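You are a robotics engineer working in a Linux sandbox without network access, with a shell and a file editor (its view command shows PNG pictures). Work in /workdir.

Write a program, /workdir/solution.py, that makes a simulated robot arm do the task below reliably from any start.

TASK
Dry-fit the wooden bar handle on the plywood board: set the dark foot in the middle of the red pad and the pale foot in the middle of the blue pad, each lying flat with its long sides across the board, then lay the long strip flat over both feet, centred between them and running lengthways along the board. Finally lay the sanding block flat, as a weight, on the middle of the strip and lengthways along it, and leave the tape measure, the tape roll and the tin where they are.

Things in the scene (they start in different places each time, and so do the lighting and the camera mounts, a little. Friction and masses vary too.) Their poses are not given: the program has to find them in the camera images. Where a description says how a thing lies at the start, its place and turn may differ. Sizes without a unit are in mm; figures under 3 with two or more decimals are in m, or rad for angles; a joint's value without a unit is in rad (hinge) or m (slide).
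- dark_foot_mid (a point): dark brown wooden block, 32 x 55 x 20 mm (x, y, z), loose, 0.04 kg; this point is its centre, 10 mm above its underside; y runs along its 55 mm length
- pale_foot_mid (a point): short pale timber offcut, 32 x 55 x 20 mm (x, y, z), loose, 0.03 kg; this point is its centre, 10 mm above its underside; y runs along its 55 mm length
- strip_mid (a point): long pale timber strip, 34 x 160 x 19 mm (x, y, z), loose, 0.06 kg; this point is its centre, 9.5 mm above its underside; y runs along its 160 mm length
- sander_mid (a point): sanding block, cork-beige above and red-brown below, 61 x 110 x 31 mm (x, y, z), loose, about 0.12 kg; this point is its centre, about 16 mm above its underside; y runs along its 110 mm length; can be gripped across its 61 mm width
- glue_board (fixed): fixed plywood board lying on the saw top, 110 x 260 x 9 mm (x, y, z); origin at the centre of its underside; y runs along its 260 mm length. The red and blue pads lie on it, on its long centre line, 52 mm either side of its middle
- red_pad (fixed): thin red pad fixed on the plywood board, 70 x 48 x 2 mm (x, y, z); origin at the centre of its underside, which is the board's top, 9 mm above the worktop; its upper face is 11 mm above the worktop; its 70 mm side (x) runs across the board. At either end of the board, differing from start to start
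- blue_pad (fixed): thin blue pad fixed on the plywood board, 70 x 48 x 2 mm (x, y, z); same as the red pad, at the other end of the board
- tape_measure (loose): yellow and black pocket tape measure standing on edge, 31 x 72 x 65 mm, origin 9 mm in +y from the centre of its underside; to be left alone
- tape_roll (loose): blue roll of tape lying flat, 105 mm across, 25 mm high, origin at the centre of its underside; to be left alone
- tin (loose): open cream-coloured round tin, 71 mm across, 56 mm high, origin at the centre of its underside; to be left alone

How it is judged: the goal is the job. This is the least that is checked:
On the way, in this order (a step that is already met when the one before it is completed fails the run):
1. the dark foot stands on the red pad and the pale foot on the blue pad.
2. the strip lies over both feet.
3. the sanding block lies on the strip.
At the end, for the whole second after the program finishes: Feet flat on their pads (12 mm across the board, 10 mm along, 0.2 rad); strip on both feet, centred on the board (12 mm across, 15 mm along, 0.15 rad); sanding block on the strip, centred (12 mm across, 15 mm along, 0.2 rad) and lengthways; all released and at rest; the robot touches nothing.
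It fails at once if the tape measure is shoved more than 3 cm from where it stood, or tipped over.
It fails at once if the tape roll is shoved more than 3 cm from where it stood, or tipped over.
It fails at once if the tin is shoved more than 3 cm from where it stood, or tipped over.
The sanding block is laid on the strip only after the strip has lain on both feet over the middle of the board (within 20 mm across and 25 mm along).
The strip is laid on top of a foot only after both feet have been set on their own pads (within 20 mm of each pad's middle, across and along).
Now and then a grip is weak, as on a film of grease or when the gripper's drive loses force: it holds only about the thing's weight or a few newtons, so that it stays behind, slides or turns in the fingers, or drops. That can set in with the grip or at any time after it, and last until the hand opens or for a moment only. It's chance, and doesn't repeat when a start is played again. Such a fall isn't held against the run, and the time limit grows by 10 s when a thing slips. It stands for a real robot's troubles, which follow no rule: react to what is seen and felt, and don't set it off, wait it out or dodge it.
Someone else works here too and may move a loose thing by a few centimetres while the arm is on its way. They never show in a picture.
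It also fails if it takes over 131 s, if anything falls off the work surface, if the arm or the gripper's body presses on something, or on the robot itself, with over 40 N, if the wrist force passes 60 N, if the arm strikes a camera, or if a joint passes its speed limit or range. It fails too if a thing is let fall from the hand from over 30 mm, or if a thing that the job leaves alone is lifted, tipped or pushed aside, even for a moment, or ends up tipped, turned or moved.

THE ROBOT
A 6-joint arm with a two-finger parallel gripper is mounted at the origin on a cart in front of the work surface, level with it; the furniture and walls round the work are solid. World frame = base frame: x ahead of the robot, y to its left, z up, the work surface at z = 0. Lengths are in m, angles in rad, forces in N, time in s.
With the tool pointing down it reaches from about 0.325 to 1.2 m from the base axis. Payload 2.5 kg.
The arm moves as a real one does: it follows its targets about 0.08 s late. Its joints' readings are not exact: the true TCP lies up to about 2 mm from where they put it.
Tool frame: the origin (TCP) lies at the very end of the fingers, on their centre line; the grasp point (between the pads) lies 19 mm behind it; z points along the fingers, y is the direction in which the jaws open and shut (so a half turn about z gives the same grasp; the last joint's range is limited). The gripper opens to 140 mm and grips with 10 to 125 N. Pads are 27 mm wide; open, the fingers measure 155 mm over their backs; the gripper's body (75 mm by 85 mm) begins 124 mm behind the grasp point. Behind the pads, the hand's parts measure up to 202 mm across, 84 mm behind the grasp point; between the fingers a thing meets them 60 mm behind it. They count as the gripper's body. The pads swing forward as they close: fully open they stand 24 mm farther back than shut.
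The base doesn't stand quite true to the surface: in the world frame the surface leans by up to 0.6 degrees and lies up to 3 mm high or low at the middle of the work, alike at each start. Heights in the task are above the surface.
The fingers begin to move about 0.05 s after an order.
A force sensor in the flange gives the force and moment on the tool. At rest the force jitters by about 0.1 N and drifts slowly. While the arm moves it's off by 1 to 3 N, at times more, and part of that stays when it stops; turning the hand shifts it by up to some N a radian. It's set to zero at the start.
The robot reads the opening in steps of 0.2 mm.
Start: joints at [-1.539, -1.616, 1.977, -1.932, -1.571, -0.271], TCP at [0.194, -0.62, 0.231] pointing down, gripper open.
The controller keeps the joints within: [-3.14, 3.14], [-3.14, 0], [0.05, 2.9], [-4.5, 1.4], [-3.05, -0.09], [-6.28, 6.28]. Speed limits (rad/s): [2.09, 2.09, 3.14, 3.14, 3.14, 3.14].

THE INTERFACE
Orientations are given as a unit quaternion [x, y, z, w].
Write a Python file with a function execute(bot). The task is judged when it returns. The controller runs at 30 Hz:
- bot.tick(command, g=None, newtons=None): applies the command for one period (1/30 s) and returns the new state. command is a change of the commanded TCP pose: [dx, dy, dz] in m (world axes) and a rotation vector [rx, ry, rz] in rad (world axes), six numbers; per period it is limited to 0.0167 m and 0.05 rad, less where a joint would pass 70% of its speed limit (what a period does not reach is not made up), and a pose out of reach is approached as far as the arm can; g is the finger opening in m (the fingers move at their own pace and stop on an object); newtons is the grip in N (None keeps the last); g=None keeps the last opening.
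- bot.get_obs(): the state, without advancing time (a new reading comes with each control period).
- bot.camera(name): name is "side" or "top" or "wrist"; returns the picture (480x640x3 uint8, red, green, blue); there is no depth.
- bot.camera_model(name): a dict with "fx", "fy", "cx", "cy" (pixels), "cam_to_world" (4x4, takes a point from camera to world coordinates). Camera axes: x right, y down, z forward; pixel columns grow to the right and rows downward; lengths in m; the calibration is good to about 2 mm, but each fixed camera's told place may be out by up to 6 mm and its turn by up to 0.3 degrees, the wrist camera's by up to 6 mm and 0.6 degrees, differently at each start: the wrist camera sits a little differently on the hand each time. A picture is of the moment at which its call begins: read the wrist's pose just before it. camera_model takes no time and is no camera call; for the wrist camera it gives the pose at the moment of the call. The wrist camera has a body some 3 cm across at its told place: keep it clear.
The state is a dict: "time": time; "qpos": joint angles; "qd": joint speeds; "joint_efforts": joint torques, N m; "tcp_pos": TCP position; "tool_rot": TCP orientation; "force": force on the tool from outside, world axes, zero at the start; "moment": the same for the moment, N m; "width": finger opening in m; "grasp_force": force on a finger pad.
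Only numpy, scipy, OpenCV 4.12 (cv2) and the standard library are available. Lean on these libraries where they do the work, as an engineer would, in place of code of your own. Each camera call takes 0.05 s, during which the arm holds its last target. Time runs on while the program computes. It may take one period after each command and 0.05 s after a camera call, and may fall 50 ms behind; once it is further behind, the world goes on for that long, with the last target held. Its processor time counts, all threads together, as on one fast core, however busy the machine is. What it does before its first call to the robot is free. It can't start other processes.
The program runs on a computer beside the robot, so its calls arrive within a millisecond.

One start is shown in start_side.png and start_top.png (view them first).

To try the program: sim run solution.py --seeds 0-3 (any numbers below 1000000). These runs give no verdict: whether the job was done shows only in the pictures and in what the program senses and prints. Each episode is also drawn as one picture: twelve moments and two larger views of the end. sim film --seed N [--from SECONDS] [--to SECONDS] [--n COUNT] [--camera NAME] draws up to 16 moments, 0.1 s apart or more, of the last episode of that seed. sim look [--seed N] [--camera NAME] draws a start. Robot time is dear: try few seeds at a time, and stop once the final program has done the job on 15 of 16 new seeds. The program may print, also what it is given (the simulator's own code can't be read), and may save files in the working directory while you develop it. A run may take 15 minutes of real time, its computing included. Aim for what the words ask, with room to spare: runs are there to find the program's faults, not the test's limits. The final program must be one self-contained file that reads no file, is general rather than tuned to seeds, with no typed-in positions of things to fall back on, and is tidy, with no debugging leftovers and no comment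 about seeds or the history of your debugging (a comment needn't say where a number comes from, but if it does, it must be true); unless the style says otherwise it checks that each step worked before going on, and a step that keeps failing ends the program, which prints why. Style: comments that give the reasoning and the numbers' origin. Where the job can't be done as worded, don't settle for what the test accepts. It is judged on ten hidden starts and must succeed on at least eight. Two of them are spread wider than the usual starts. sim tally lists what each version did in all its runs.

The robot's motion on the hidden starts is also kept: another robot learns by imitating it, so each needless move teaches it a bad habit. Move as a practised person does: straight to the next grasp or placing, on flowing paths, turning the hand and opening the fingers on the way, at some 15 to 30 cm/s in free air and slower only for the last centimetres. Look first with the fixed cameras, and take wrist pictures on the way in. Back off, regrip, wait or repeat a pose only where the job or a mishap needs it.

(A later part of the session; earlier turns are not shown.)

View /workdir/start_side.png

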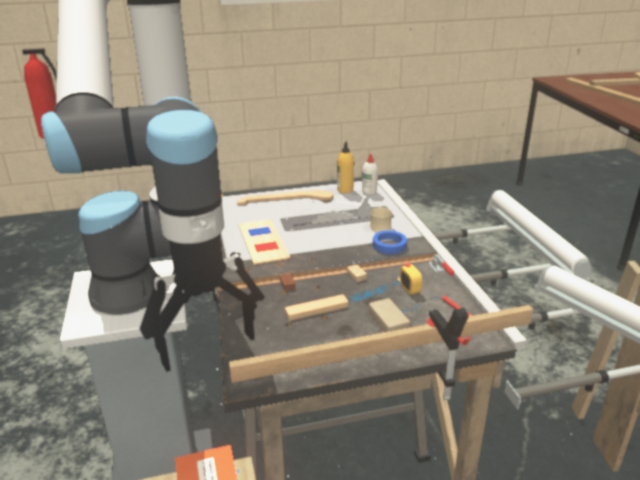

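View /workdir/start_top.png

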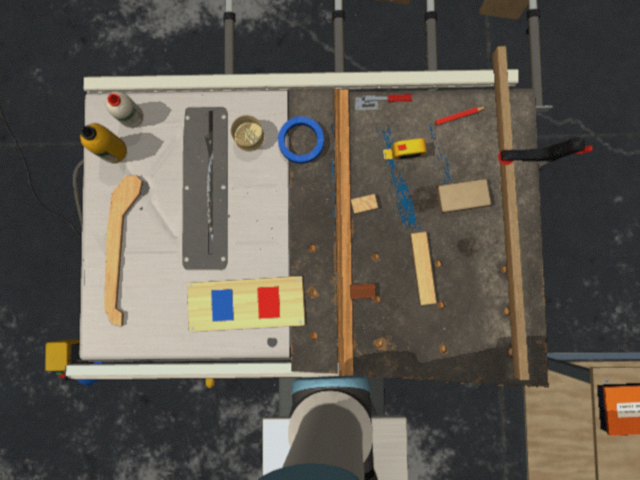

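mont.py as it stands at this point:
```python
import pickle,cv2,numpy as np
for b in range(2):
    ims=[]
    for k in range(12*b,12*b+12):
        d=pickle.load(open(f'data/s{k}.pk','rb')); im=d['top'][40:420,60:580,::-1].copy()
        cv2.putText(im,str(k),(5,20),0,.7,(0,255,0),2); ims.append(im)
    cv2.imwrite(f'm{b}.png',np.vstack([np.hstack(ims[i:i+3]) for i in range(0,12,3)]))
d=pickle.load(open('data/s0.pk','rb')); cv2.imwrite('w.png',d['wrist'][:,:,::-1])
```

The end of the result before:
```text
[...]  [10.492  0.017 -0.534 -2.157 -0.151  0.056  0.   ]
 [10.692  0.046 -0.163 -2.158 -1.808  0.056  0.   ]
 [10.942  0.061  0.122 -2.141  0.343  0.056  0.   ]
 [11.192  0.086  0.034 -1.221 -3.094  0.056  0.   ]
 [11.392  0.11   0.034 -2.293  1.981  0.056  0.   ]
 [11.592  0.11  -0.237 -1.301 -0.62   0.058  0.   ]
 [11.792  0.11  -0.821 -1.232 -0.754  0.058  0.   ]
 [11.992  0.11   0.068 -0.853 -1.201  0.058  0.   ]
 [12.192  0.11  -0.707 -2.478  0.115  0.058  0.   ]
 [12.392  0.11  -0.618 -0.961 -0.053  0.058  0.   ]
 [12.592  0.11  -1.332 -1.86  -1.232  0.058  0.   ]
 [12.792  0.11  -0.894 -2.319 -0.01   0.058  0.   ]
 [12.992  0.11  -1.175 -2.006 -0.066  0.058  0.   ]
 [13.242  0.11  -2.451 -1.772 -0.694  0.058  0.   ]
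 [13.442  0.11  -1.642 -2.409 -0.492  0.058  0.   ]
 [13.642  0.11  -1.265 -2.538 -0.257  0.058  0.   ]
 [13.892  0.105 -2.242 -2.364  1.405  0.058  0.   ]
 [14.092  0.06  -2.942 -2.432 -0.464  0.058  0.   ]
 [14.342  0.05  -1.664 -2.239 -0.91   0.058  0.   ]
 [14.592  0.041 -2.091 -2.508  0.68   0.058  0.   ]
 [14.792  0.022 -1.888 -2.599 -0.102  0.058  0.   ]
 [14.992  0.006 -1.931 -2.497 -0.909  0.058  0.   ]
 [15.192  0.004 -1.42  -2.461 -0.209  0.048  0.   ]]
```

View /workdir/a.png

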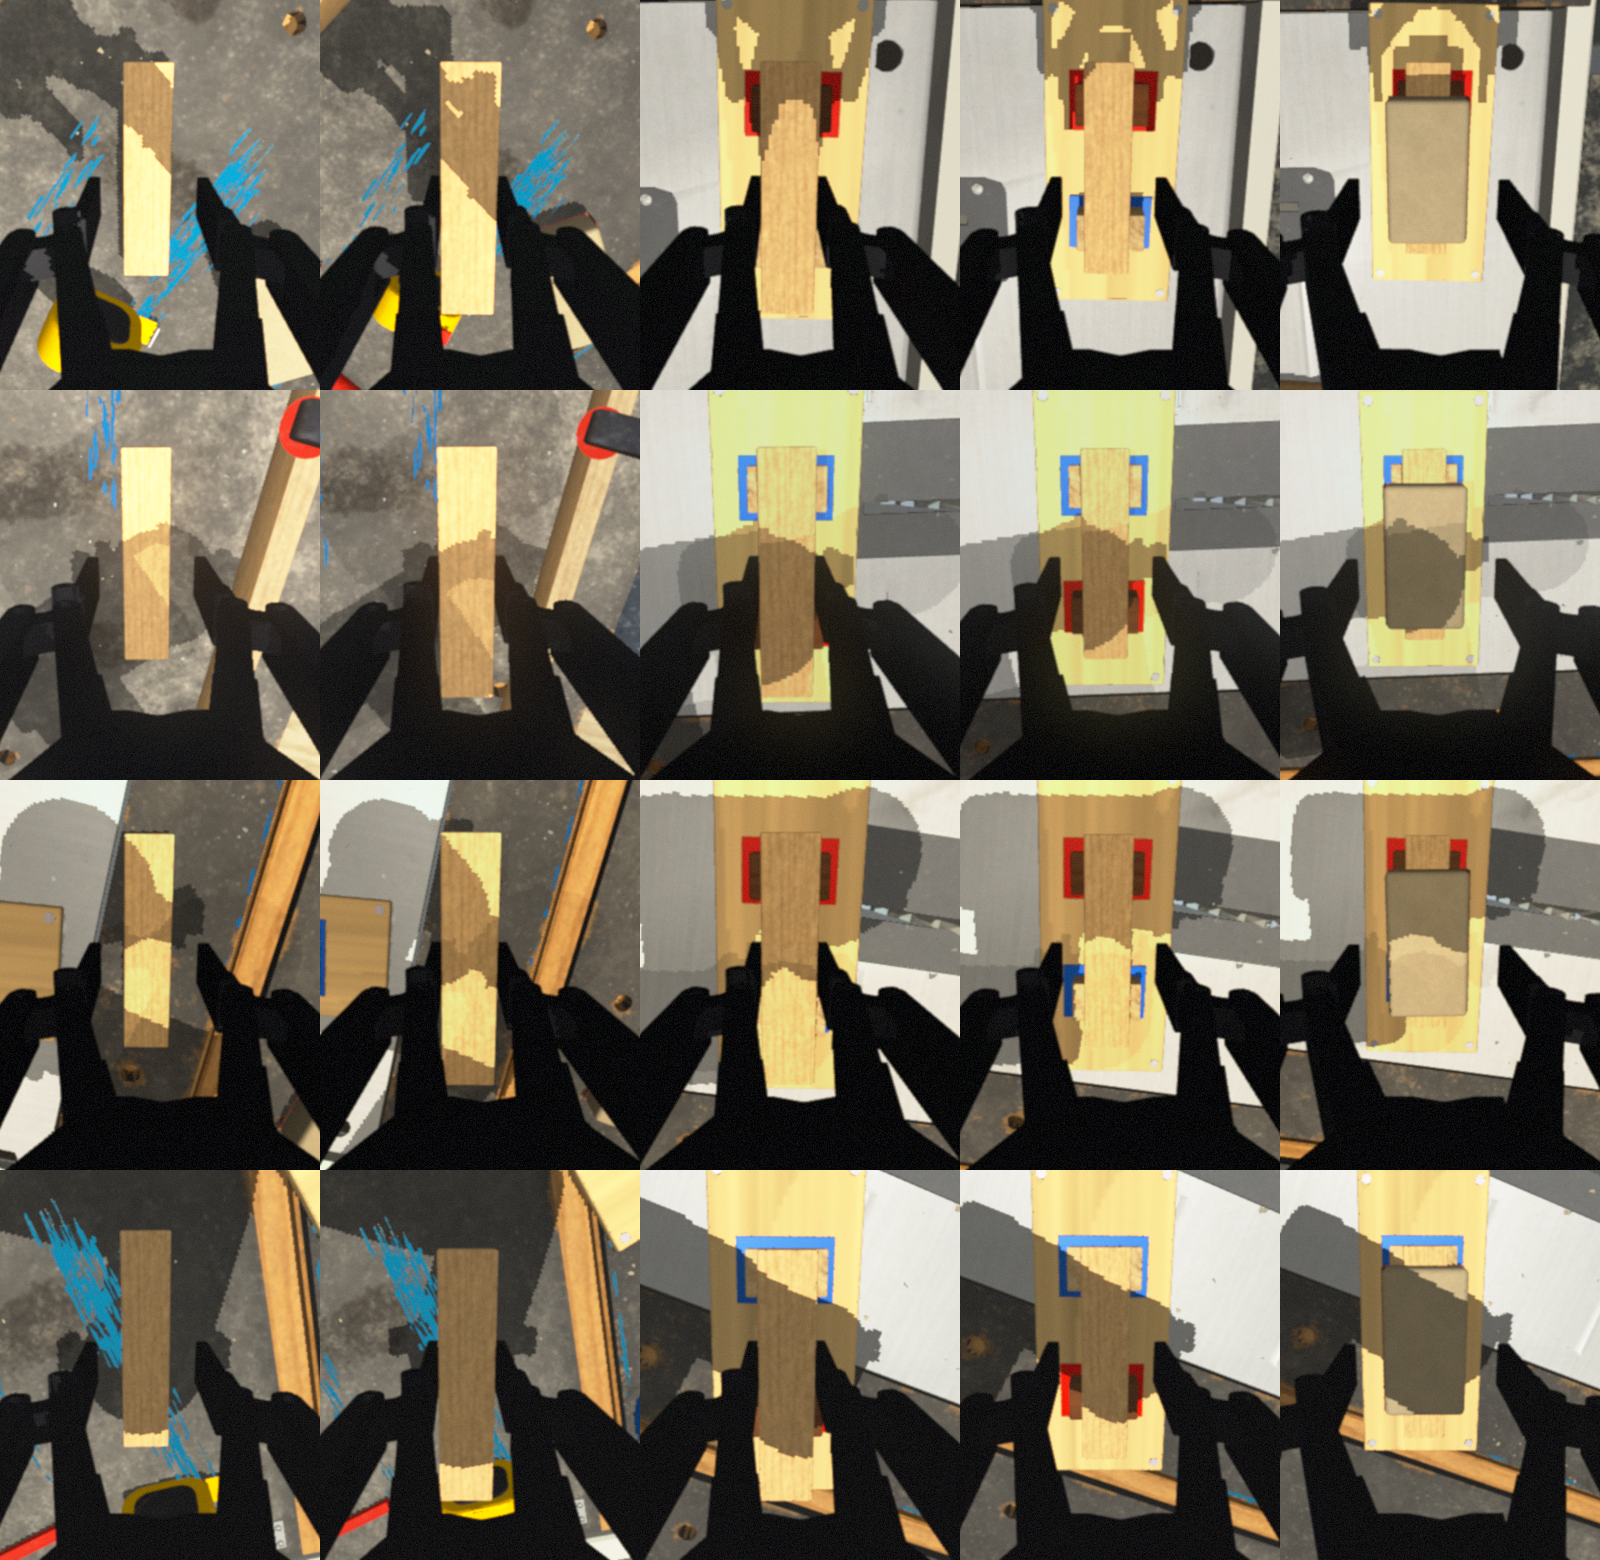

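```bash
cd /workdir; cat > solution.py <<'E'
"""Dry-fit the bar handle: both feet on their pads, the strip over them, the sander on top.

Everything to be found has a known shape, so one method serves both cameras: the picture is
redrawn as a plan at the height of the thing's top, and its outline is laid where it best
meets the edges. The top camera maps the table; the wrist camera corrects the map on the way
in to each grasp and placing, and checks each part as the hand leaves it. The next move is
always chosen from the map, so a part that is dropped or knocked is simply dealt with again.

A flat pose is (x, y, yaw), with yaw along the thing's length; a hand pose is (x, y, z, yaw),
with yaw along the tool's x axis. Heights are above the work surface. Units: m, rad, N, s.
"""
from dataclasses import dataclass, replace

import cv2
import numpy as np
from scipy.ndimage import map_coordinates
from scipy.optimize import least_squares, linprog
from scipy.spatial.transform import Rotation

cv2.setNumThreads(1)        # processor time counts for all threads together

# ---- The cell ---------------------------------------------------------------------------------
RATE = 30
# The surface's height in the robot's frame, a + b x + c y. It is alike at each start; this
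# plane fits seven fingertip touches to within 0.4 mm.
SURFACE = np.array([-0.00233, 0.00278, -0.00185])
TABLE = np.array([[0.25, -0.44], [0.90, 0.56]])     # corners of the area that is searched
NEAREST = 0.35              # paths keep this far from the base axis; the reach begins at 0.325

# ---- The job: sizes as (width, length, height), from the task ---------------------------------
FOOT, STRIP, SANDER = (0.032, 0.055, 0.020), (0.034, 0.160, 0.019), (0.061, 0.110, 0.031)
BOARD, PAD = (0.110, 0.260, 0.009), (0.048, 0.070, 0.002)
PAD_OFFSET = 0.052
PAD_TOP = BOARD[2] + PAD[2]
TAPE_MEASURE, TAPE_ROLL, TIN = (0.031, 0.072, 0.065), (0.105, 0.105, 0.025), (0.071, 0.071, 0.056)
FENCE = (0.020, 0.740, 0.042)       # the batten clamped along the table; sized from pictures
# A part counts as placed within about half of the tightest tolerances (10 mm, 0.15 rad).
PLACED_WITHIN, PLACED_TURN = 0.006, 0.08

# Colours as ranges of log(red/green) and log(green/blue), less the picture's median. Such
# ratios barely change in shadow. The ranges enclose, with room, what both cameras showed.
PALE_WOOD = ((-0.15, 0.30), (0.04, 0.60))
DARK_WOOD = ((0.17, 0.75), (0.00, 0.62))
CORK = ((-0.12, 0.20), (0.00, 0.40))
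RED = ((0.55, 3.0), (-0.35, 0.35))
BLUE = ((-3.0, -0.15), (-3.0, -0.30))
YELLOW = ((-0.10, 0.70), (0.60, 3.0))

# Outline scores: a thing in full view gives 1.0 to 1.4, one with a side hidden about 0.7.
CLEAR, LIKELY = 0.85, 0.55

# ---- The hand ---------------------------------------------------------------------------------
FINGER_WIDTH, FINGER_THICKNESS = 0.027, 0.0075      # 155 mm over the backs at 140 mm open
FULL_OPENING, OPEN_SETBACK = 0.140, 0.024
# Contact is stiff (75 N/mm when touching the table), so a light grip is the safety valve: a
# part slides in the fingers at about 25 N, well short of the wrist's 60 N.
GRIP = 15.0
TOUCH = 6.0                 # twice the 3 N that the force sensor may be off in motion
TIP_HEIGHT = 0.005          # fingertips above a part's underside; the TCP is good to 2 mm
MARGIN = 0.013              # usual room between each finger and the part

# ---- Motion -----------------------------------------------------------------------------------
SPEED, RISE_SPEED, SINK_SPEED, CREEP_SPEED = 0.29, 0.20, 0.15, 0.015
TURN_SPEED = 1.2            # with the base's own turning, under 70% of the last joint's limit
CRUISE = 0.095              # a load then clears the tallest thing, the tape measure, by 25 mm
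FLOOR = 0.078               # the hand stays above this until it is over its goal
ATTEMPTS = 5                # moves allowed per part
TIME_LIMIT = 131.0


class Failure(Exception):
    """The job cannot be finished."""


class Lost(Exception):
    """A part is not where the map has it; `near` is the best place to look for it."""

    def __init__(self, part, near, why):
        super().__init__(f"{part.name}: {why}")
        self.part, self.near = part, np.array(near[:2])


# ==== Geometry =================================================================================

def half_turn(angle):
    """The smallest angle that is the same up to half turns, which change no box or grasp."""
    return (angle + np.pi / 2) % np.pi - np.pi / 2


def surface(xy):
    return SURFACE[0] + SURFACE[1:] @ xy[:2]


def axes(yaw):
    """Rows: the directions along and across a thing."""
    return np.array([[np.cos(yaw), np.sin(yaw)], [-np.sin(yaw), np.cos(yaw)]])


def grid(*ranges):
    return np.stack(np.meshgrid(*ranges, indexing="ij"), -1).reshape(-1, len(ranges))


def spread(reach, step):
    """Values from -reach to reach, zero among them, at most `step` apart."""
    return np.linspace(-reach, reach, 2 * int(np.ceil(reach / step)) + 1)


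def box_outline(size, count):
    """Points on a box's four sides and their outward normals, each (side, point, 2)."""
    half = np.array([size[1], size[0]]) / 2
    normals = np.repeat([[[0, 1]], [[0, -1]], [[1, 0]], [[-1, 0]]], count, 1)
    along = 0.9 * ((2 * np.arange(count) + 1) / count - 1)[:, None]     # spare the corners
    return (normals + along * np.abs(normals[..., ::-1])) * half, normals


@dataclass(eq=False)
class Thing:
    """An entry in the map: a box, or an upright cylinder, with its underside at `base`."""
    name: str
    size: tuple
    colour: tuple
    round: bool = False
    pose: np.ndarray = None
    base: float = 0.0
    seen_close: bool = False        # by the wrist camera, not only from above

    @property
    def top(self):
        return self.base + self.size[2]

    def outline(self, count):
        if not self.round:
            return box_outline(self.size, count)
        angle = np.linspace(0, 2 * np.pi, 4 * count, endpoint=False).reshape(4, count)
        normals = np.stack([np.cos(angle), np.sin(angle)], -1)
        return normals * self.size[0] / 2, normals

    def footprint(self, step=0.008):
        local = grid(spread(self.size[1] / 2, step), spread(self.size[0] / 2, step))
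        return self.pose[:2] + local @ axes(self.pose[2])

    def distance(self, points):
        """From points to the outline; negative inside."""
        local = (points - self.pose[:2]) @ axes(self.pose[2]).T
        if self.round:
            return np.linalg.norm(local, axis=-1) - self.size[0] / 2
        over = np.abs(local) - np.array([self.size[1], self.size[0]]) / 2
        return np.linalg.norm(np.maximum(over, 0), axis=-1) + np.minimum(over.max(-1), 0)

    def gap(self, other):
        return self.distance(other.footprint()).min()


class Board(Thing):
    """The board with its two pads; its yaw points from the blue pad to the red one."""

    def outline(self, count):
        pad, normals = box_outline((PAD[1], PAD[0]), count)
        points = [pad + [PAD_OFFSET, 0], pad - [PAD_OFFSET, 0], box_outline(BOARD, count)[0]]
        return np.concatenate(points), np.tile(normals, (3, 1, 1))


@dataclass(eq=False)
class Part(Thing):
    """A loose part and its place in the stack, relative to the board."""
    seat: tuple = (0.0, 0.0)        # distance along the board, and turn
    seat_base: float = 0.0
    home: np.ndarray = None         # where it lay at first: a free, flat spot to park it

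    def __post_init__(self):
        self.flat_size = self.size


@dataclass
class Grasp:
    pose: np.ndarray                # of the hand
    opening: float
    width: float                    # of the part between the fingers
    shift: float                    # of the hand from the part's middle, along the part
    turn: float                     # 0: jaws on the long sides; pi/2: on the ends


# ==== Vision ===================================================================================

def log_colour(image):
    """Channels: log brightness, log(red/green), log(green/blue). The 10 tames dark noise."""
    mix = np.float32([[1 / 3, 1 / 3, 1 / 3], [1, -1, 0], [0, 1, -1]])
    return cv2.transform(cv2.log(image.astype(np.float32) + 10), mix)


class View:
    """A picture and where it was taken from."""

    def __init__(self, image, model, cam_to_world, pixel):
        self.image, self.pixel = image, pixel       # pixel: about what one covers on the table
        lens = np.array([[model["fx"], 0, model["cx"]], [0, model["fy"], model["cy"]], [0, 0, 1]])
        self.project = lens @ cam_to_world[:3, :3].T
        self.eye = cam_to_world[:3, 3] - [0, 0, surface(cam_to_world[:3, 3])]
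        self.tint = np.median(log_colour(image[::8, ::8]), (0, 1)).astype(np.float32)


class Plan:
    """Part of a view, redrawn to scale as if all of it lay at height z."""

    def __init__(self, view, low, high, z):
        self.eye, self.low, self.z, self.pixel = view.eye, low, z, view.pixel
        to_world = np.column_stack([[self.pixel, 0, 0], [0, self.pixel, 0], [*low, z] - self.eye])
        image = cv2.warpPerspective(
            view.image, view.project @ to_world, tuple(int(n) for n in (high - low) / self.pixel),
            flags=cv2.INTER_LINEAR | cv2.WARP_INVERSE_MAP, borderMode=cv2.BORDER_REPLICATE)
        colour = log_colour(cv2.GaussianBlur(image.astype(np.float32), (0, 0), 0.8))
        self.hue = cv2.blur(colour, (5, 5))[..., 1:] - view.tint[1:]

        # Hue is weighted up because shadows make edges only in brightness. Each edge is scaled
        # by the contrast around it, so faint and strong ones count nearly alike, and is stored
        # by twice its angle, so that its sign does not matter.
        colour *= np.float32([1, 2.5, 2])
        gx, gy = (cv2.Sobel(colour, -1, dx, 1 - dx, scale=1 / 8) for dx in (1, 0))
        xx, xy, yy = (cv2.transform(g, np.ones((1, 3))) for g in (gx * gx, gx * gy, gy * gy))
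        power = xx + yy
        scale = 1 / np.sqrt(power * (cv2.GaussianBlur(power, (0, 0), 2) + 0.03 ** 2) + 1e-12)
        self.edges = cv2.merge([(xx - yy) * scale, 2 * xy * scale])
        self.soft_edges = cv2.GaussianBlur(self.edges, (0, 0), 1.2)     # for the coarse search

    def sample(self, field, x, y):
        return cv2.remap(field, np.float32((x - self.low[0]) / self.pixel),
                         np.float32((y - self.low[1]) / self.pixel), cv2.INTER_LINEAR)

    def has_colour(self, colour, points):
        """Whether each of the points, shaped (rows, columns, 2), is of this colour."""
        hue = self.sample(self.hue, points[..., 0], points[..., 1])
        low, high = np.transpose(colour)
        return ((hue > low) & (hue < high)).all(-1)

    def score(self, thing, places, yaw, field, count):
        """How well the thing's outline meets edges, at one yaw and many places."""
        points, normals = thing.outline(count)
        points, normals = (np.float32(a.reshape(-1, 2) @ axes(yaw)) for a in (points, normals))
        x, y = (np.float32(places[:, i, None]) + points[:, i] for i in (0, 1))
        # Where a side faces the camera the silhouette is its lower edge, which the plan shows
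        # drawn in towards the point under the camera.
        to_x, to_y = np.float32(self.eye[0]) - x, np.float32(self.eye[1]) - y
        facing = to_x * normals[:, 0] + to_y * normals[:, 1] > 0
        pull = facing * np.float32(thing.size[2] / (self.eye[2] - self.z + thing.size[2]))
        edge = self.sample(field, x + pull * to_x, y + pull * to_y)
        match = (edge[..., 0] * (normals[:, 0] ** 2 - normals[:, 1] ** 2)
                 + edge[..., 1] * (2 * normals[:, 0] * normals[:, 1]))
        sides = np.maximum(match, 0).reshape(len(places), -1, count).mean(2)
        # The root makes four fair sides beat two or three perfect ones.
        return np.sqrt(sides + 0.01).mean(1) ** 2

    def refine(self, thing, pose):
        for step in (self.pixel, self.pixel / 3):
            places = pose[:2] + step * grid(range(-2, 3), range(-2, 3))
            yaws = pose[2] + np.arange(-2, 3) * step / max(thing.size[1] / 2, 0.04)
            scores = np.array([self.score(thing, places, yaw, self.edges, 10) for yaw in yaws])
            i, j = np.unravel_index(scores.argmax(), scores.shape)
            pose = np.append(places[j], yaws[i])
        return scores.max(), pose

    def search(self, thing, places, yaws, others=()):
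        """The best (score, pose) among these places and yaws, leaving out those on `others`."""
        if thing.colour:
            places = places[self.has_colour(thing.colour, places[:, None])[:, 0]]
        for other in others:
            places = places[other.distance(places) > 0.004]
        best = (0.0, None)
        if not len(places):
            return best
        scores = np.array([self.score(thing, places, yaw, self.soft_edges, 5) for yaw in yaws])
        # A shadow's edge can win the coarse search, so several peaks are refined.
        for _ in range(4):
            i, j = np.unravel_index(scores.argmax(), scores.shape)
            if scores[i, j] <= 0:
                break
            score, pose = self.refine(thing, np.append(places[j], yaws[i]))
            inside = grid(*[[-0.3, 0, 0.3]] * 2) * thing.size[1::-1] @ axes(pose[2]) + pose[:2]
            coloured = not thing.colour or self.has_colour(thing.colour, inside[None]).mean() > 0.6
            if coloured and score > best[0]:
                best = (score, pose)
            scores[np.ix_(np.abs(half_turn(yaws - yaws[i])) < 0.3,
                          np.linalg.norm(places - places[j], axis=1) < 0.007)] = 0
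        return best


def yaw_step(thing):
    """A turn that moves the thing's ends by no more than the coarse search forgives."""
    return min(0.17, 0.005 / (thing.size[1] / 2))


def find(view, thing, low, high, others=(), yaws=None):
    """Look for a thing whose middle lies between two corners, by default at any yaw."""
    border = thing.size[1] / 2 + 0.02
    plan = Plan(view, low - border, high + border, thing.top)
    places = (low + high) / 2 + grid(*(spread(reach, 0.004) for reach in (high - low) / 2))
    if yaws is None:
        yaws = np.zeros(1) if thing.round else spread(np.pi / 2, yaw_step(thing))[1:]
    return plan.search(thing, places, yaws, others)


def track(view, thing, reach, turn, others=()):
    """Look for a thing close to where the map has it."""
    yaws = thing.pose[2] + spread(turn, yaw_step(thing))
    return find(view, thing, thing.pose[:2] - reach, thing.pose[:2] + reach, others, yaws)


def tool_frame(state):
    frame = np.eye(4)
    frame[:3, :3] = Rotation.from_quat(state["tool_rot"]).as_matrix()
    frame[:3, 3] = state["tcp_pos"]
    return frame


def wrist_mount(bot):
    """The wrist camera's pose in the tool frame, corrected by where it sees the open fingers.

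    The told pose may be 6 mm out, half of the room beside a finger. The fingertips are black,
    of known size, and about as far from the camera as a part is when it is grasped.
    """
    model = bot.camera_model("wrist")
    told = np.linalg.inv(tool_frame(bot.get_obs())) @ np.array(model["cam_to_world"])
    light = cv2.GaussianBlur(np.float32(bot.camera("wrist").max(2)), (0, 0), 0.7)

    def mount(change):      # a shift, and a turn about the tool's axis
        result = told.copy()
        result[:3, 3] += change[:3]
        result[:3, :3] = Rotation.from_rotvec([0, 0, change[3]]).as_matrix() @ told[:3, :3]
        return result

    def pixels(points, change):
        pose = mount(change)
        seen = (points - pose[:3, 3]) @ pose[:3, :3]
        return seen[:, :2] / seen[:, 2:] * [model["fx"], model["fy"]] + [model["cx"], model["cy"]]

    def brightness(at):
        return map_coordinates(light, [at[..., 1], at[..., 0]], order=1)

    # Two edges of each fingertip: the end of its inner face, and the end of the side that is
    # towards the camera. Their outward normals in the picture are sideways and up.
    x, y, z = FINGER_WIDTH / 2, FULL_OPENING / 2, -OPEN_SETBACK
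    steps = np.linspace(0.25, 0.75, 6)
    points = np.array([point for side in (-1, 1) for s in steps for point in (
        (x - s * FINGER_WIDTH, side * y, z), (x, side * (y + s * FINGER_THICKNESS), z))])
    normals = np.array([n for side in (-1, 1) for _ in steps for n in ((-side, 0), (0, -1))])

    shifts = grid(spread(0.009, 0.001), spread(0.009, 0.001), spread(0.006, 0.003))
    at = pixels((points - shifts[:, None]).reshape(-1, 3), np.zeros(4)).reshape(len(shifts), -1, 2)
    contrast = np.log((brightness(at + 2 * normals) + 10) / (brightness(at - 2 * normals) + 10))
    contrast = contrast.clip(-0.8, 0.8).mean(1)
    if contrast.max() < 0.2:
        print("The fingertips do not stand out; using the wrist camera's pose as told.")
        return told

    at, across = at[contrast.argmax()], np.arange(-4, 4.1, 0.25)
    profile = brightness(at[:, None] + across[:, None] * normals[:, None])
    slope = profile[:, 4:] - profile[:, :-4]
    slope = np.maximum(slope - 0.5 * slope.max(1, keepdims=True), 1e-9)
    edges = at + normals * (slope @ across[2:-2] / slope.sum(1) + EDGE_BLEED)[:, None]

    def misfit(change):     # in half pixels, with a mild pull towards the told pose
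        return np.append(((pixels(points, change) - edges) * normals).sum(1) / 0.5,
                         change / [0.004, 0.004, 0.004, 0.006])

    first = np.append(shifts[contrast.argmax()], 0)
    return mount(least_squares(misfit, first, loss="soft_l1", x_scale=0.005).x)


EDGE_BLEED = 0.0


# ==== Motion ===================================================================================

def stroke(distance, speed, ease_in, ease_out):
    """Each period's share of a move that eases in, runs at `speed` and eases out."""
    easing = (ease_in + ease_out) / 2
    duration = abs(distance) / speed + easing
    if duration < 2 * easing:       # too short to reach the speed: keep the acceleration
        shrink = max(np.sqrt(abs(distance) / speed / easing), 0.1 / easing)
        ease_in, ease_out, duration = ease_in * shrink, ease_out * shrink, 2 * easing * shrink
    count = int(np.ceil(duration * RATE))
    t = (np.arange(count) + 0.5) * duration / count
    pace = np.sin(np.pi / 2 * np.minimum(np.minimum(t / ease_in, (duration - t) / ease_out), 1))
    return pace ** 2 / (pace ** 2).sum()


class Arm:
    """Moves are queued as steps per period and add up, so that they flow into one another."""

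    def __init__(self, bot):
        self.bot, self.state = bot, bot.get_obs()
        frame = tool_frame(self.state)
        self.pose = np.append(frame[:3, 3], np.arctan2(frame[1, 0], frame[0, 0]))   # commanded
        self.pose[2] -= surface(self.pose)
        self.queue = np.zeros((0, 4))
        self.opening = FULL_OPENING
        self.watch = None           # called each period; may raise

    @property
    def end(self):
        return self.pose + self.queue.sum(0)

    def heights(self):
        return self.pose[2] + np.append(0, self.queue[:, 2].cumsum())

    def way_left(self):
        """For now and each period ahead, how far sideways a fingertip still has to go."""
        left = np.vstack([self.queue[::-1].cumsum(0)[::-1], np.zeros(4)])
        return np.hypot(left[:, 0], left[:, 1]) + 0.06 * np.abs(left[:, 3])

    def add(self, steps, delay=0):
        delay = max(int(delay), 0)
        missing = max(delay + len(steps) - len(self.queue), 0)
        self.queue = np.vstack([self.queue, np.zeros((missing, 4))])
        self.queue[delay:delay + len(steps)] += steps

    def tick(self):
        step = self.queue[0] if len(self.queue) else np.zeros(4)
        self.queue, self.pose = self.queue[1:], self.pose + step
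        dz = step[2] + SURFACE[1:] @ step[:2]
        self.state = self.bot.tick([step[0], step[1], dz, 0, 0, step[3]], self.opening, GRIP)
        if self.watch:
            self.watch()

    def run(self, until=lambda: False):
        while len(self.queue) and not until():
            self.tick()

    def hold(self, seconds):
        for _ in range(round(seconds * RATE)):
            self.tick()

    def brake(self, which=(0, 1, 2, 3), periods=4):
        """Drop the queued motion along some axes, easing out of the present speed."""
        speed = np.zeros(4)
        if len(self.queue):
            speed[list(which)] = self.queue[0, which]
            self.queue[:, which] = 0
        self.queue = self.queue[:1 + np.flatnonzero(self.queue.any(1)).max(initial=-1)]
        self.add(np.outer(np.linspace(1, 0, periods + 2)[1:-1], speed))

    def rise(self, height):
        climb = height - self.end[2]
        if climb > 0.001:
            self.add(np.outer(stroke(climb, RISE_SPEED, 0.22, 0.35), [0, 0, climb, 0]))

    def head_for(self, goal, clear, floor):
        """Queue the way to a hand pose, merged with whatever is under way.

        The hand sets off sideways as it rises past `clear`, and is over the goal by the time
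        it sinks past `floor`.
        """
        start = self.end
        move = (goal - start) * [1, 1, 0, 1]
        move[3] = half_turn(move[3])
        if abs(self.state["qpos"][5] - (start[3] - self.pose[3]) - move[3]) > 5.0:
            move[3] -= np.sign(move[3]) * np.pi         # the last joint's range is 6.28
        length = np.hypot(*move[:2])
        shares = stroke(max(length, abs(move[3]) * SPEED / TURN_SPEED), SPEED, 0.4, 0.45)
        steps = np.outer(shares, move)
        done = np.append(0, shares.cumsum())
        line = start[:2] + np.outer(done, move[:2])
        radius = np.linalg.norm(line, axis=1)
        inside = min(NEAREST, radius[0], radius[-1]) - radius.min()
        if inside > 0:                                  # bow the path away from the base
            outward = line[radius.argmin()] / radius.min()
            steps[:, :2] += np.outer(np.diff(np.sin(np.pi * done)), outward * inside)
        # In its first three periods a stroke covers under a millimetre.
        self.add(steps, np.argmax(self.heights() >= min(clear, self.heights().max())) - 3)

        arrival = np.flatnonzero(self.way_left() > 0.003).max(initial=-1) + 1
        if self.queue[:, 2].min() < 0:                  # sinking already: carry on if there is time
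            if arrival == 0 or self.heights()[arrival] >= floor:
                if abs(goal[2] - self.end[2]) < 0.001:
                    return
            self.brake([2])
            self.rise(floor if arrival else 0)
        drop = self.end[2] - goal[2]
        shares = stroke(drop, SINK_SPEED, 0.25, 0.45)
        above_floor = np.count_nonzero(self.end[2] - drop * shares.cumsum() >= floor)
        risen = np.flatnonzero(self.queue[:, 2] > 0).max(initial=0) - 3
        self.add(np.outer(shares, [0, 0, -drop, 0]), max(arrival - above_floor, risen))

    def finish_softly(self):
        """Run the queue out unless something pushes up on the hand; say whether it did."""
        free = self.state["force"][2]
        while len(self.queue):
            self.tick()
            if self.state["force"][2] - free > TOUCH:
                # The target runs ahead of the arm; taking it back takes the pressure off.
                ahead = self.state["tcp_pos"][2] - surface(self.pose) - self.pose[2]
                self.queue = np.array([[0, 0, max(ahead, 0), 0]])
                self.tick()
                return True
            free += 0.2 * (self.state["force"][2] - free)       # follow the sensor's drift
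        return False

    def open(self, opening):
        self.watch, self.opening = None, opening
        for _ in range(RATE):
            self.tick()
            if self.state["width"] > opening - 0.006:
                return

    def close(self):
        """Shut the fingers until they stop; say whether they have built up their force."""
        self.opening = 0.0
        widths = []
        for _ in range(RATE):
            self.tick()
            widths.append(self.state["width"])
            stopped = len(widths) > 4 and widths[-3] - widths[-1] < 0.0005
            if stopped and self.state["grasp_force"] > 0.6 * GRIP:
                return True
            if len(widths) > 8 and widths[-7] - widths[-1] < 0.0005:
                break
        return False


# ==== The job ==================================================================================

class Job:
    def __init__(self, bot):
        self.bot, self.arm = bot, Arm(bot)
        self.board = Board("board", (*BOARD[:2], PAD_TOP), None)
        across = np.pi / 2
        self.parts = [      # in the order of stacking
            Part("dark foot", FOOT, DARK_WOOD, seat=(PAD_OFFSET, across), seat_base=PAD_TOP),
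            Part("pale foot", FOOT, PALE_WOOD, seat=(-PAD_OFFSET, across), seat_base=PAD_TOP),
            Part("strip", STRIP, PALE_WOOD, seat_base=PAD_TOP + FOOT[2]),
            Part("sanding block", SANDER, CORK, seat_base=PAD_TOP + FOOT[2] + STRIP[2])]
        self.bystanders = []
        self.mount = wrist_mount(bot)

    # ---- The map ------------------------------------------------------------------------------

    def others(self, part):
        things = [self.board, *self.parts, *self.bystanders]
        return [t for t in things if t.name != part.name and t.pose is not None]

    def rivals(self, part):
        """Things that a search could mistake for the part: those standing as high as it does."""
        return [t for t in self.others(part) if t.top > part.base + 0.012]

    def seat(self, part):
        along, turn = part.seat
        x, y = self.board.pose[:2] + along * axes(self.board.pose[2])[0]
        return replace(part, pose=np.array([x, y, self.board.pose[2] + turn]), base=part.seat_base)

    def is_placed(self, part):
        seat = self.seat(part)
        return (np.abs(axes(seat.pose[2]) @ (part.pose - seat.pose)[:2]).max() < PLACED_WITHIN
                and abs(half_turn(part.pose[2] - seat.pose[2])) < PLACED_TURN
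                and abs(part.base - seat.base) < 0.004 and part.size == part.flat_size)

    def resting_base(self, part, supports):
        """The height under a part's middle when it lies, perhaps tilted, on these things."""
        points = part.footprint(0.005)
        ground = np.zeros(len(points))
        for thing in supports:
            ground = np.maximum(ground, thing.top * (thing.distance(points) < -0.002))
        if not ground.any():
            return 0.0
        # The lowest plane that clears the ground everywhere.
        plane = np.column_stack([np.ones(len(points)), points - part.pose[:2]])
        return linprog([1, 0, 0], -plane, -ground, bounds=(None, None)).x[0]

    def height_around(self, part):
        """The height at which fingertips clear the part and whatever stands near it."""
        near = [t.top for t in self.others(part) if t.gap(part) < 0.05]
        return max([part.top, *near]) + 0.010

    # ---- Looking ------------------------------------------------------------------------------

    def top_view(self):
        model = self.bot.camera_model("top")
        return View(self.bot.camera("top"), model, np.array(model["cam_to_world"]), 0.002)

    def wrist_view(self):
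        model, pose = self.bot.camera_model("wrist"), tool_frame(self.bot.get_obs()) @ self.mount
        return View(self.bot.camera("wrist"), model, pose, 0.0013)

    def map_table(self):
        view = self.top_view()
        (red_score, red), (blue_score, blue) = (
            find(view, Thing("pad", PAD, colour, base=BOARD[2]), *TABLE) for colour in (RED, BLUE))
        if min(red_score, blue_score) < LIKELY:
            raise Failure("the red and blue pads are not both in view")
        line = (red - blue)[:2]
        if abs(np.hypot(*line) - 2 * PAD_OFFSET) > 0.012:
            raise Failure("the red and blue patches in view are not the board's pads")
        self.board.pose = np.append((red + blue)[:2] / 2, np.arctan2(line[1], line[0]))

        for thing in (Thing("tape measure", TAPE_MEASURE, YELLOW),
                      Thing("tape roll", TAPE_ROLL, None, round=True),
                      Thing("tin", TIN, PALE_WOOD, round=True)):
            score, thing.pose = find(view, thing, *TABLE, self.others(thing))
            if score > LIKELY:
                self.bystanders.append(thing)
        fence = Thing("fence", FENCE, PALE_WOOD)        # it runs along the table's right side
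        corner = np.array([TABLE[1, 0], TABLE[0, 1] + 0.12])
        score, fence.pose = find(view, fence, TABLE[0], corner, yaws=spread(0.1, yaw_step(fence)))
        if score > LIKELY:
            self.bystanders.append(fence)

        # Largest first: the end of the strip would pass for three sides of the pale foot.
        for part in sorted(self.parts, key=lambda p: -p.size[1]):
            score, part.pose = find(view, part, *TABLE, self.others(part))
            if score < LIKELY:
                raise Failure(f"the {part.name} is not in view")
            part.home = part.pose

    def note(self, thing, pose):
        """Enter a wrist sighting in the map."""
        shift = (pose - thing.pose) * [1, 1, 0]
        # The top camera may be 13 mm out (6 mm, and 0.3 degrees at 1.35 m), much alike over
        # the table. A first sighting within that also corrects all that only it has seen.
        if not thing.seen_close and np.hypot(*shift[:2]) < 0.013:
            for other in self.others(thing):
                if not other.seen_close:
                    other.pose = other.pose + shift
        thing.pose, thing.seen_close = pose, True

    def spot(self, view, part):
        """Update a part that should be within a few centimetres of its place in the map.

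        The place in the map is preferred unless another is plainly better, because the pale
        strip's ends hardly show against the board. Returns the score.
        """
        score, pose = track(view, part, 0.003, 0.03)
        if score < 1.05:
            far_score, far_pose = track(view, part, 0.052, 0.45, self.rivals(part))
            if far_score > 1.2 * score:
                score, pose = far_score, far_pose
        if score > LIKELY:
            self.note(part, pose)
        return score

    def seek(self, view, part, low, high, supports):
        """Look for a part that may have fallen: at any yaw, on any side and on anything."""
        width, length, height = part.flat_size
        sizes = [part.flat_size, (height, length, width)]
        if length < 2 * width and width < 2 * height and length < 0.06:
            sizes.append((height, width, length))       # only a foot is stubby enough to stand
        middle, reach = (low + high) / 2, np.linalg.norm(high - low) / 2 + length / 2
        levels = {0.0} | {round(t.top, 2) for t in supports if t.distance(middle) < reach}
        best_score, best = 0.0, None
        for size in sizes:
            for level in levels:
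                guess = replace(part, size=size, base=level)
                score, guess.pose = find(view, guess, low, high, self.rivals(guess))
                for _ in range(2 if score > 0.8 * LIKELY else 0):
                    # Its height decides where it is, and where it is decides its height.
                    base = self.resting_base(guess, supports)
                    zoom = (view.eye[2] - base - size[2]) / (view.eye[2] - guess.top)
                    guess.pose[:2] = view.eye[:2] + zoom * (guess.pose[:2] - view.eye[:2])
                    guess.base = base
                    score, guess.pose = track(view, guess, 0.004, 0.06)
                    if guess.pose is None:
                        break
                score *= 1.0 if size == part.flat_size else 0.9     # most falls end flat
                if score > best_score:
                    best_score, best = score, guess
            if best_score > 1.05:
                break
        if best_score < LIKELY:
            return False
        part.size, part.pose, part.base = best.size, best.pose, best.base
        return True

    # ---- Moving a part ------------------------------------------------------------------------

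    def plan_grasp(self, part):
        """The most central and roomy grasp that keeps the fingers off the neighbours."""
        width, length, _ = part.size
        near = [t for t in self.others(part) if t.gap(part) < 0.06]
        tips = part.base + TIP_HEIGHT
        options = [(0.0, width, shift) for shift in spread(max(length / 2 - 0.035, 0.006), 0.01)]
        if length < FULL_OPENING - 2 * MARGIN:
            options.append((np.pi / 2, length, 0.0))
        best_cost, best = np.inf, None
        for turn, span, shift in options:
            middle = part.pose[:2] + shift * axes(part.pose[2])[0]
            for margin in (MARGIN, 0.009, 0.005):
                # What the two fingers cover between open and shut.
                lane = span / 2 + np.linspace(0.003, margin + FINGER_THICKNESS, 4)
                swept = middle + grid(spread(FINGER_WIDTH / 2, 0.007),
                                      np.append(lane, -lane)) @ axes(part.pose[2] + turn)
                z, crowding = tips, 0.0
                for thing in near:
                    # The fingers widen upwards, so tall things need more room.
                    room = thing.distance(swept).min() - 0.25 * max(thing.top - tips - 0.03, 0)
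                    if room < 0.004 and thing.top + 0.004 < part.top - 0.004:
                        z = max(z, thing.top + 0.004)   # low enough to stop the tips above it
                    else:
                        crowding = max(crowding, 0.006 - room)
                cost = (5 * crowding + 2 * (z - tips) + (MARGIN - margin) + 0.25 * abs(shift)
                        + 0.015 * bool(turn))
                if cost < best_cost:
                    pose = np.array([*middle, z, part.pose[2] + turn])
                    best_cost, best = cost, Grasp(pose, span + 2 * margin, span, shift, turn)
        return best

    def set_off(self, goal):
        """Queue an arc from where the hand is, over everything, to a hand pose."""
        arm = self.arm
        hand = Thing("hand", (0.12, 0.12, 0.0), None, pose=arm.pose[[0, 1, 3]])
        held = arm.watch and arm.watch.part
        clear = self.height_around(held or hand)
        if np.hypot(*(goal - arm.pose)[:2]) < 0.04:     # a small correction needs no high arc
            arm.rise(max(clear, goal[2]) + 0.025)
            arm.head_for(goal, clear, max(clear, goal[2] + 0.015))
        else:
            arm.rise(max(CRUISE, clear + 0.01, goal[2] + 0.035))
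            arm.head_for(goal, clear, max(FLOOR, goal[2] + 0.02))
        return clear

    def reach(self, part):
        """Bring the open fingers down around a part, steering by wrist pictures on the way."""
        arm = self.arm
        grasp = self.plan_grasp(part)
        clear = self.set_off(grasp.pose)
        arm.run(until=lambda: arm.pose[2] >= clear or arm.way_left()[0] < 0.02)
        arm.opening = grasp.opening
        arm.run(until=lambda: arm.way_left()[0] < 0.02)
        for look in range(5):
            view, before = self.wrist_view(), part.pose
            if self.spot(view, part) < LIKELY:
                raise Lost(part, part.pose, "not seen on the way in")
            if look == 0:
                for other in self.parts:
                    if not other.seen_close and other.gap(part) < 0.04:
                        score, pose = track(view, other, 0.035, 0.2, self.rivals(other))
                        if score > CLEAR:
                            self.note(other, pose)
            grasp = self.plan_grasp(part)
            arm.opening = grasp.opening
            jump = np.hypot(*(part.pose - before)[:2])
            arm.head_for(grasp.pose, 0, self.height_around(part) if jump > 0.012 else part.top + 0.01)
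            # Someone may move the part, so it must be seen in the same place twice, the second
            # time as late as still leaves room to stop above it.
            if look > 0 and jump < 0.004:
                break
            arm.run(until=lambda: arm.pose[2] < part.top + 0.035 and arm.way_left()[0] < 0.004)
        else:
            raise Lost(part, part.pose, "seen in a new place in every picture")
        if arm.finish_softly():
            raise Lost(part, part.pose, "a finger met something on the way down")
        return grasp

    def pick(self, part):
        arm = self.arm
        grasp = self.reach(part)
        if not arm.close() and arm.state["width"] > grasp.width / 2:
            print(f"{part.name}: the grip feels weak; gripping again")
            arm.open(grasp.opening)
            arm.close()
        if abs(arm.state["width"] - grasp.width) > 0.005:
            width = arm.state["width"]
            arm.open(grasp.opening)
            raise Lost(part, part.pose, f"the fingers shut at {1000 * width:.0f} mm")
        width = arm.state["width"]

        def watch():        # the fingers keep squeezing, so they close in when the part is gone
            if arm.state["width"] < width - 0.005:
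                raise Lost(part, arm.state["tcp_pos"], "slipped out of the fingers")

        watch.part = part
        arm.watch = watch
        return grasp

    def place(self, part, grasp, spot):
        """Carry the part to where `spot()` says, set it down by feel, and check it from above."""
        arm = self.arm
        grip_height = grasp.pose[2] - part.base
        # Which way round the hand took it decides on which side of the middle it holds it.
        offset = axes(arm.pose[3]) @ (part.pose[:2] - grasp.pose[:2])

        def hand_pose():
            target = spot()
            yaw = arm.end[3] + half_turn(target.pose[2] + grasp.turn - arm.end[3])
            x, y = target.pose[:2] - offset @ axes(yaw)
            return np.array([x, y, target.base + grip_height + 0.002, yaw])

        self.set_off(hand_pose())
        if spot().base == PAD_TOP:      # the pads show past a foot, but not past the other parts
            arm.run(until=lambda: arm.way_left()[0] < 0.03)
            score, pose = track(self.wrist_view(), self.board, 0.016, 0.04)
            if score > 0.6 * LIKELY:
                self.note(self.board, pose)
            arm.head_for(hand_pose(), 0, spot().base + grip_height + 0.012)

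        # The arc ends 2 mm short, and flows into a creep that goes on until the part touches.
        creep = np.tile([0, 0, -CREEP_SPEED / RATE, 0], (round(0.007 / CREEP_SPEED * RATE), 1))
        arm.add(creep, len(arm.queue) - 3)
        arm.run(until=lambda: arm.way_left()[0] < 0.004)
        touched = arm.finish_softly()
        part.pose, part.base = spot().pose, spot().base
        arm.open(self.plan_grasp(part).opening if not grasp.turn else grasp.opening)
        arm.rise(max(CRUISE, part.top + 0.035))
        arm.run(until=lambda: arm.pose[2] > part.top + 0.008)
        if self.spot(self.wrist_view(), part) < LIKELY:
            raise Lost(part, part.pose, "not seen where it was set down")
        if not touched:
            print(f"{part.name}: no touch felt when setting it down")

    # ---- Mishaps ------------------------------------------------------------------------------

    def recover(self, lost):
        raise Failure(str(lost))

    def run(self):
        self.map_table()
        moves = dict.fromkeys(self.parts, 0)
        while todo := [p for p in self.parts if not self.is_placed(p)]:
            part = todo[0]
            moves[part] += 1
            if moves[part] > ATTEMPTS:
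                raise Failure(f"the {part.name} is not in place after {ATTEMPTS} attempts")
            try:
                self.place(part, self.pick(part), lambda: self.seat(part))
            except Lost as lost:
                print(lost)
                self.recover(lost)
        self.arm.run()


def execute(bot):
    try:
        Job(bot).run()
        print("Done: all four parts were seen in place.")
    except Failure as failure:
        print(f"Stopped: {failure}.")
E
cat > t1.py <<'E'
import pickle,cv2,numpy as np,time,sys,glob
import solution as S
class B:
    def __init__(s,d):s.d=d
    def get_obs(s):return s.d['obs']
    def camera(s,n):return s.d[n]
    def camera_model(s,n):return s.d[n+'_m']
np.set_printoptions(precision=2,suppress=True,linewidth=170)
of=S.find;sc=[]
def f(v,t,*a,**k):
    t0=time.process_time();r=of(v,t,*a,**k);sc.append('%s %.2f/%d'%(t.name[:6],r[0],1e3*(time.process_time()-t0)));return r
S.find=f
ims=[];X=[]
files=sys.argv[1:] or [f'data/s{k}.pk' for k in range(24)]
for fn in files:
    d=pickle.load(open(fn,'rb'));sc.clear();t=time.process_time();j=S.Job(B(d));t1=time.process_time()
    told=np.linalg.inv(S.tool_frame(d['obs']))@d['wrist_m']['cam_to_world'];X.append((j.mount-told)[:3,3]*1e3)
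    try:j.map_table()
    except S.Failure as e:print(e)
    print(fn[5:],'%.2f %.2f'%(t1-t,time.process_time()-t1),*sc)
    v=j.top_view();im=d['top'][:,:,::-1].copy()
    for i,th in enumerate([j.board,*j.parts,*j.bystanders]):
        if th.pose is None: continue
        p=th.outline(14)[0].reshape(-1,2)@S.axes(th.pose[2])+th.pose[:2];q=(np.c_[p,np.full(len(p),th.top)]-v.eye)@v.project.T
        for u in q[:,:2]/q[:,2:]: cv2.circle(im,tuple(int(round(a)) for a in u),0,[(0,255,0),(255,0,255),(255,255,0)][i%3],-1)
    ims.append(im[40:390,130:560])
print(np.mean(X,0),np.std(X,0))
while len(ims)%4:ims.append(ims[0]*0)
cv2.imwrite('a.png',np.vstack([np.hstack(ims[i:i+4]) for i in range(0,len(ims),4)]))
E
OMP_NUM_THREADS=1 python3 t1.py
```

View /workdir/a.png

```text
Traceback (most recent call last):
  File "/workdir/t1.py", line 18, in <module>
    try:j.map_table()
        ~~~~~~~~~~~^^
  File "/workdir/solution.py", line 584, in map_table
    (red_score, red), (blue_score, blue) = (
    ^^^^^^^^^^^^^^^^^^^^^^^^^^^^^^^^^^^^
  File "/workdir/solution.py", line 585, in <genexpr>
    find(view, Thing("pad", PAD, colour, base=BOARD[2]), *TABLE) for colour in (RED, BLUE))
    ~~~~^^^^^^^^^^^^^^^^^^^^^^^^^^^^^^^^^^^^^^^^^^^^^^^^^^^^^^^^
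  File "/workdir/t1.py", line 11, in f
    t0=time.process_time();r=of(v,t,*a,**k);sc.append('%s %.2f/%d'%(t.name[:6],r[0],1e3*(time.process_time()-t0)));return r
                             ~~^^^^^^^^^^^^
  File "/workdir/solution.py", line 298, in find
    return plan.search(thing, places, yaws, others)
           ~~~~~~~~~~~^^^^^^^^^^^^^^^^^^^^^^^^^^^^^
  File "/workdir/solution.py", line 264, in search
    places = places[self.has_colour(thing.colour, places[:, None])[:, 0]]
                    ~~~~~~~~~~~~~~~^^^^^^^^^^^^^^^^^^^^^^^^^^^^^^^
  File "/workdir/solution.py", line 231, in has_colour
    hue = self.sample(self.hue, points[..., 0], points[..., 1])
  File "/workdir/solution.py", line 226, in sample
    return cv2.remap(field, np.float32((x - self.low[0]) / self.pixel),
           ~~~~~~~~~^^^^^^^^^^^^^^^^^^^^^^^^^^^^^^^^^^^^^^^^^^^^^^^^^^^
cv2.error: OpenCV(4.12.0) /io/opencv/modules/imgproc/src/imgwarp.cpp:1713: error: (-215:Assertion failed) dst.cols < SHRT_MAX && dst.rows < SHRT_MAX && src.cols < SHRT_MAX && src.rows < SHRT_MAX in function 'remap'
```

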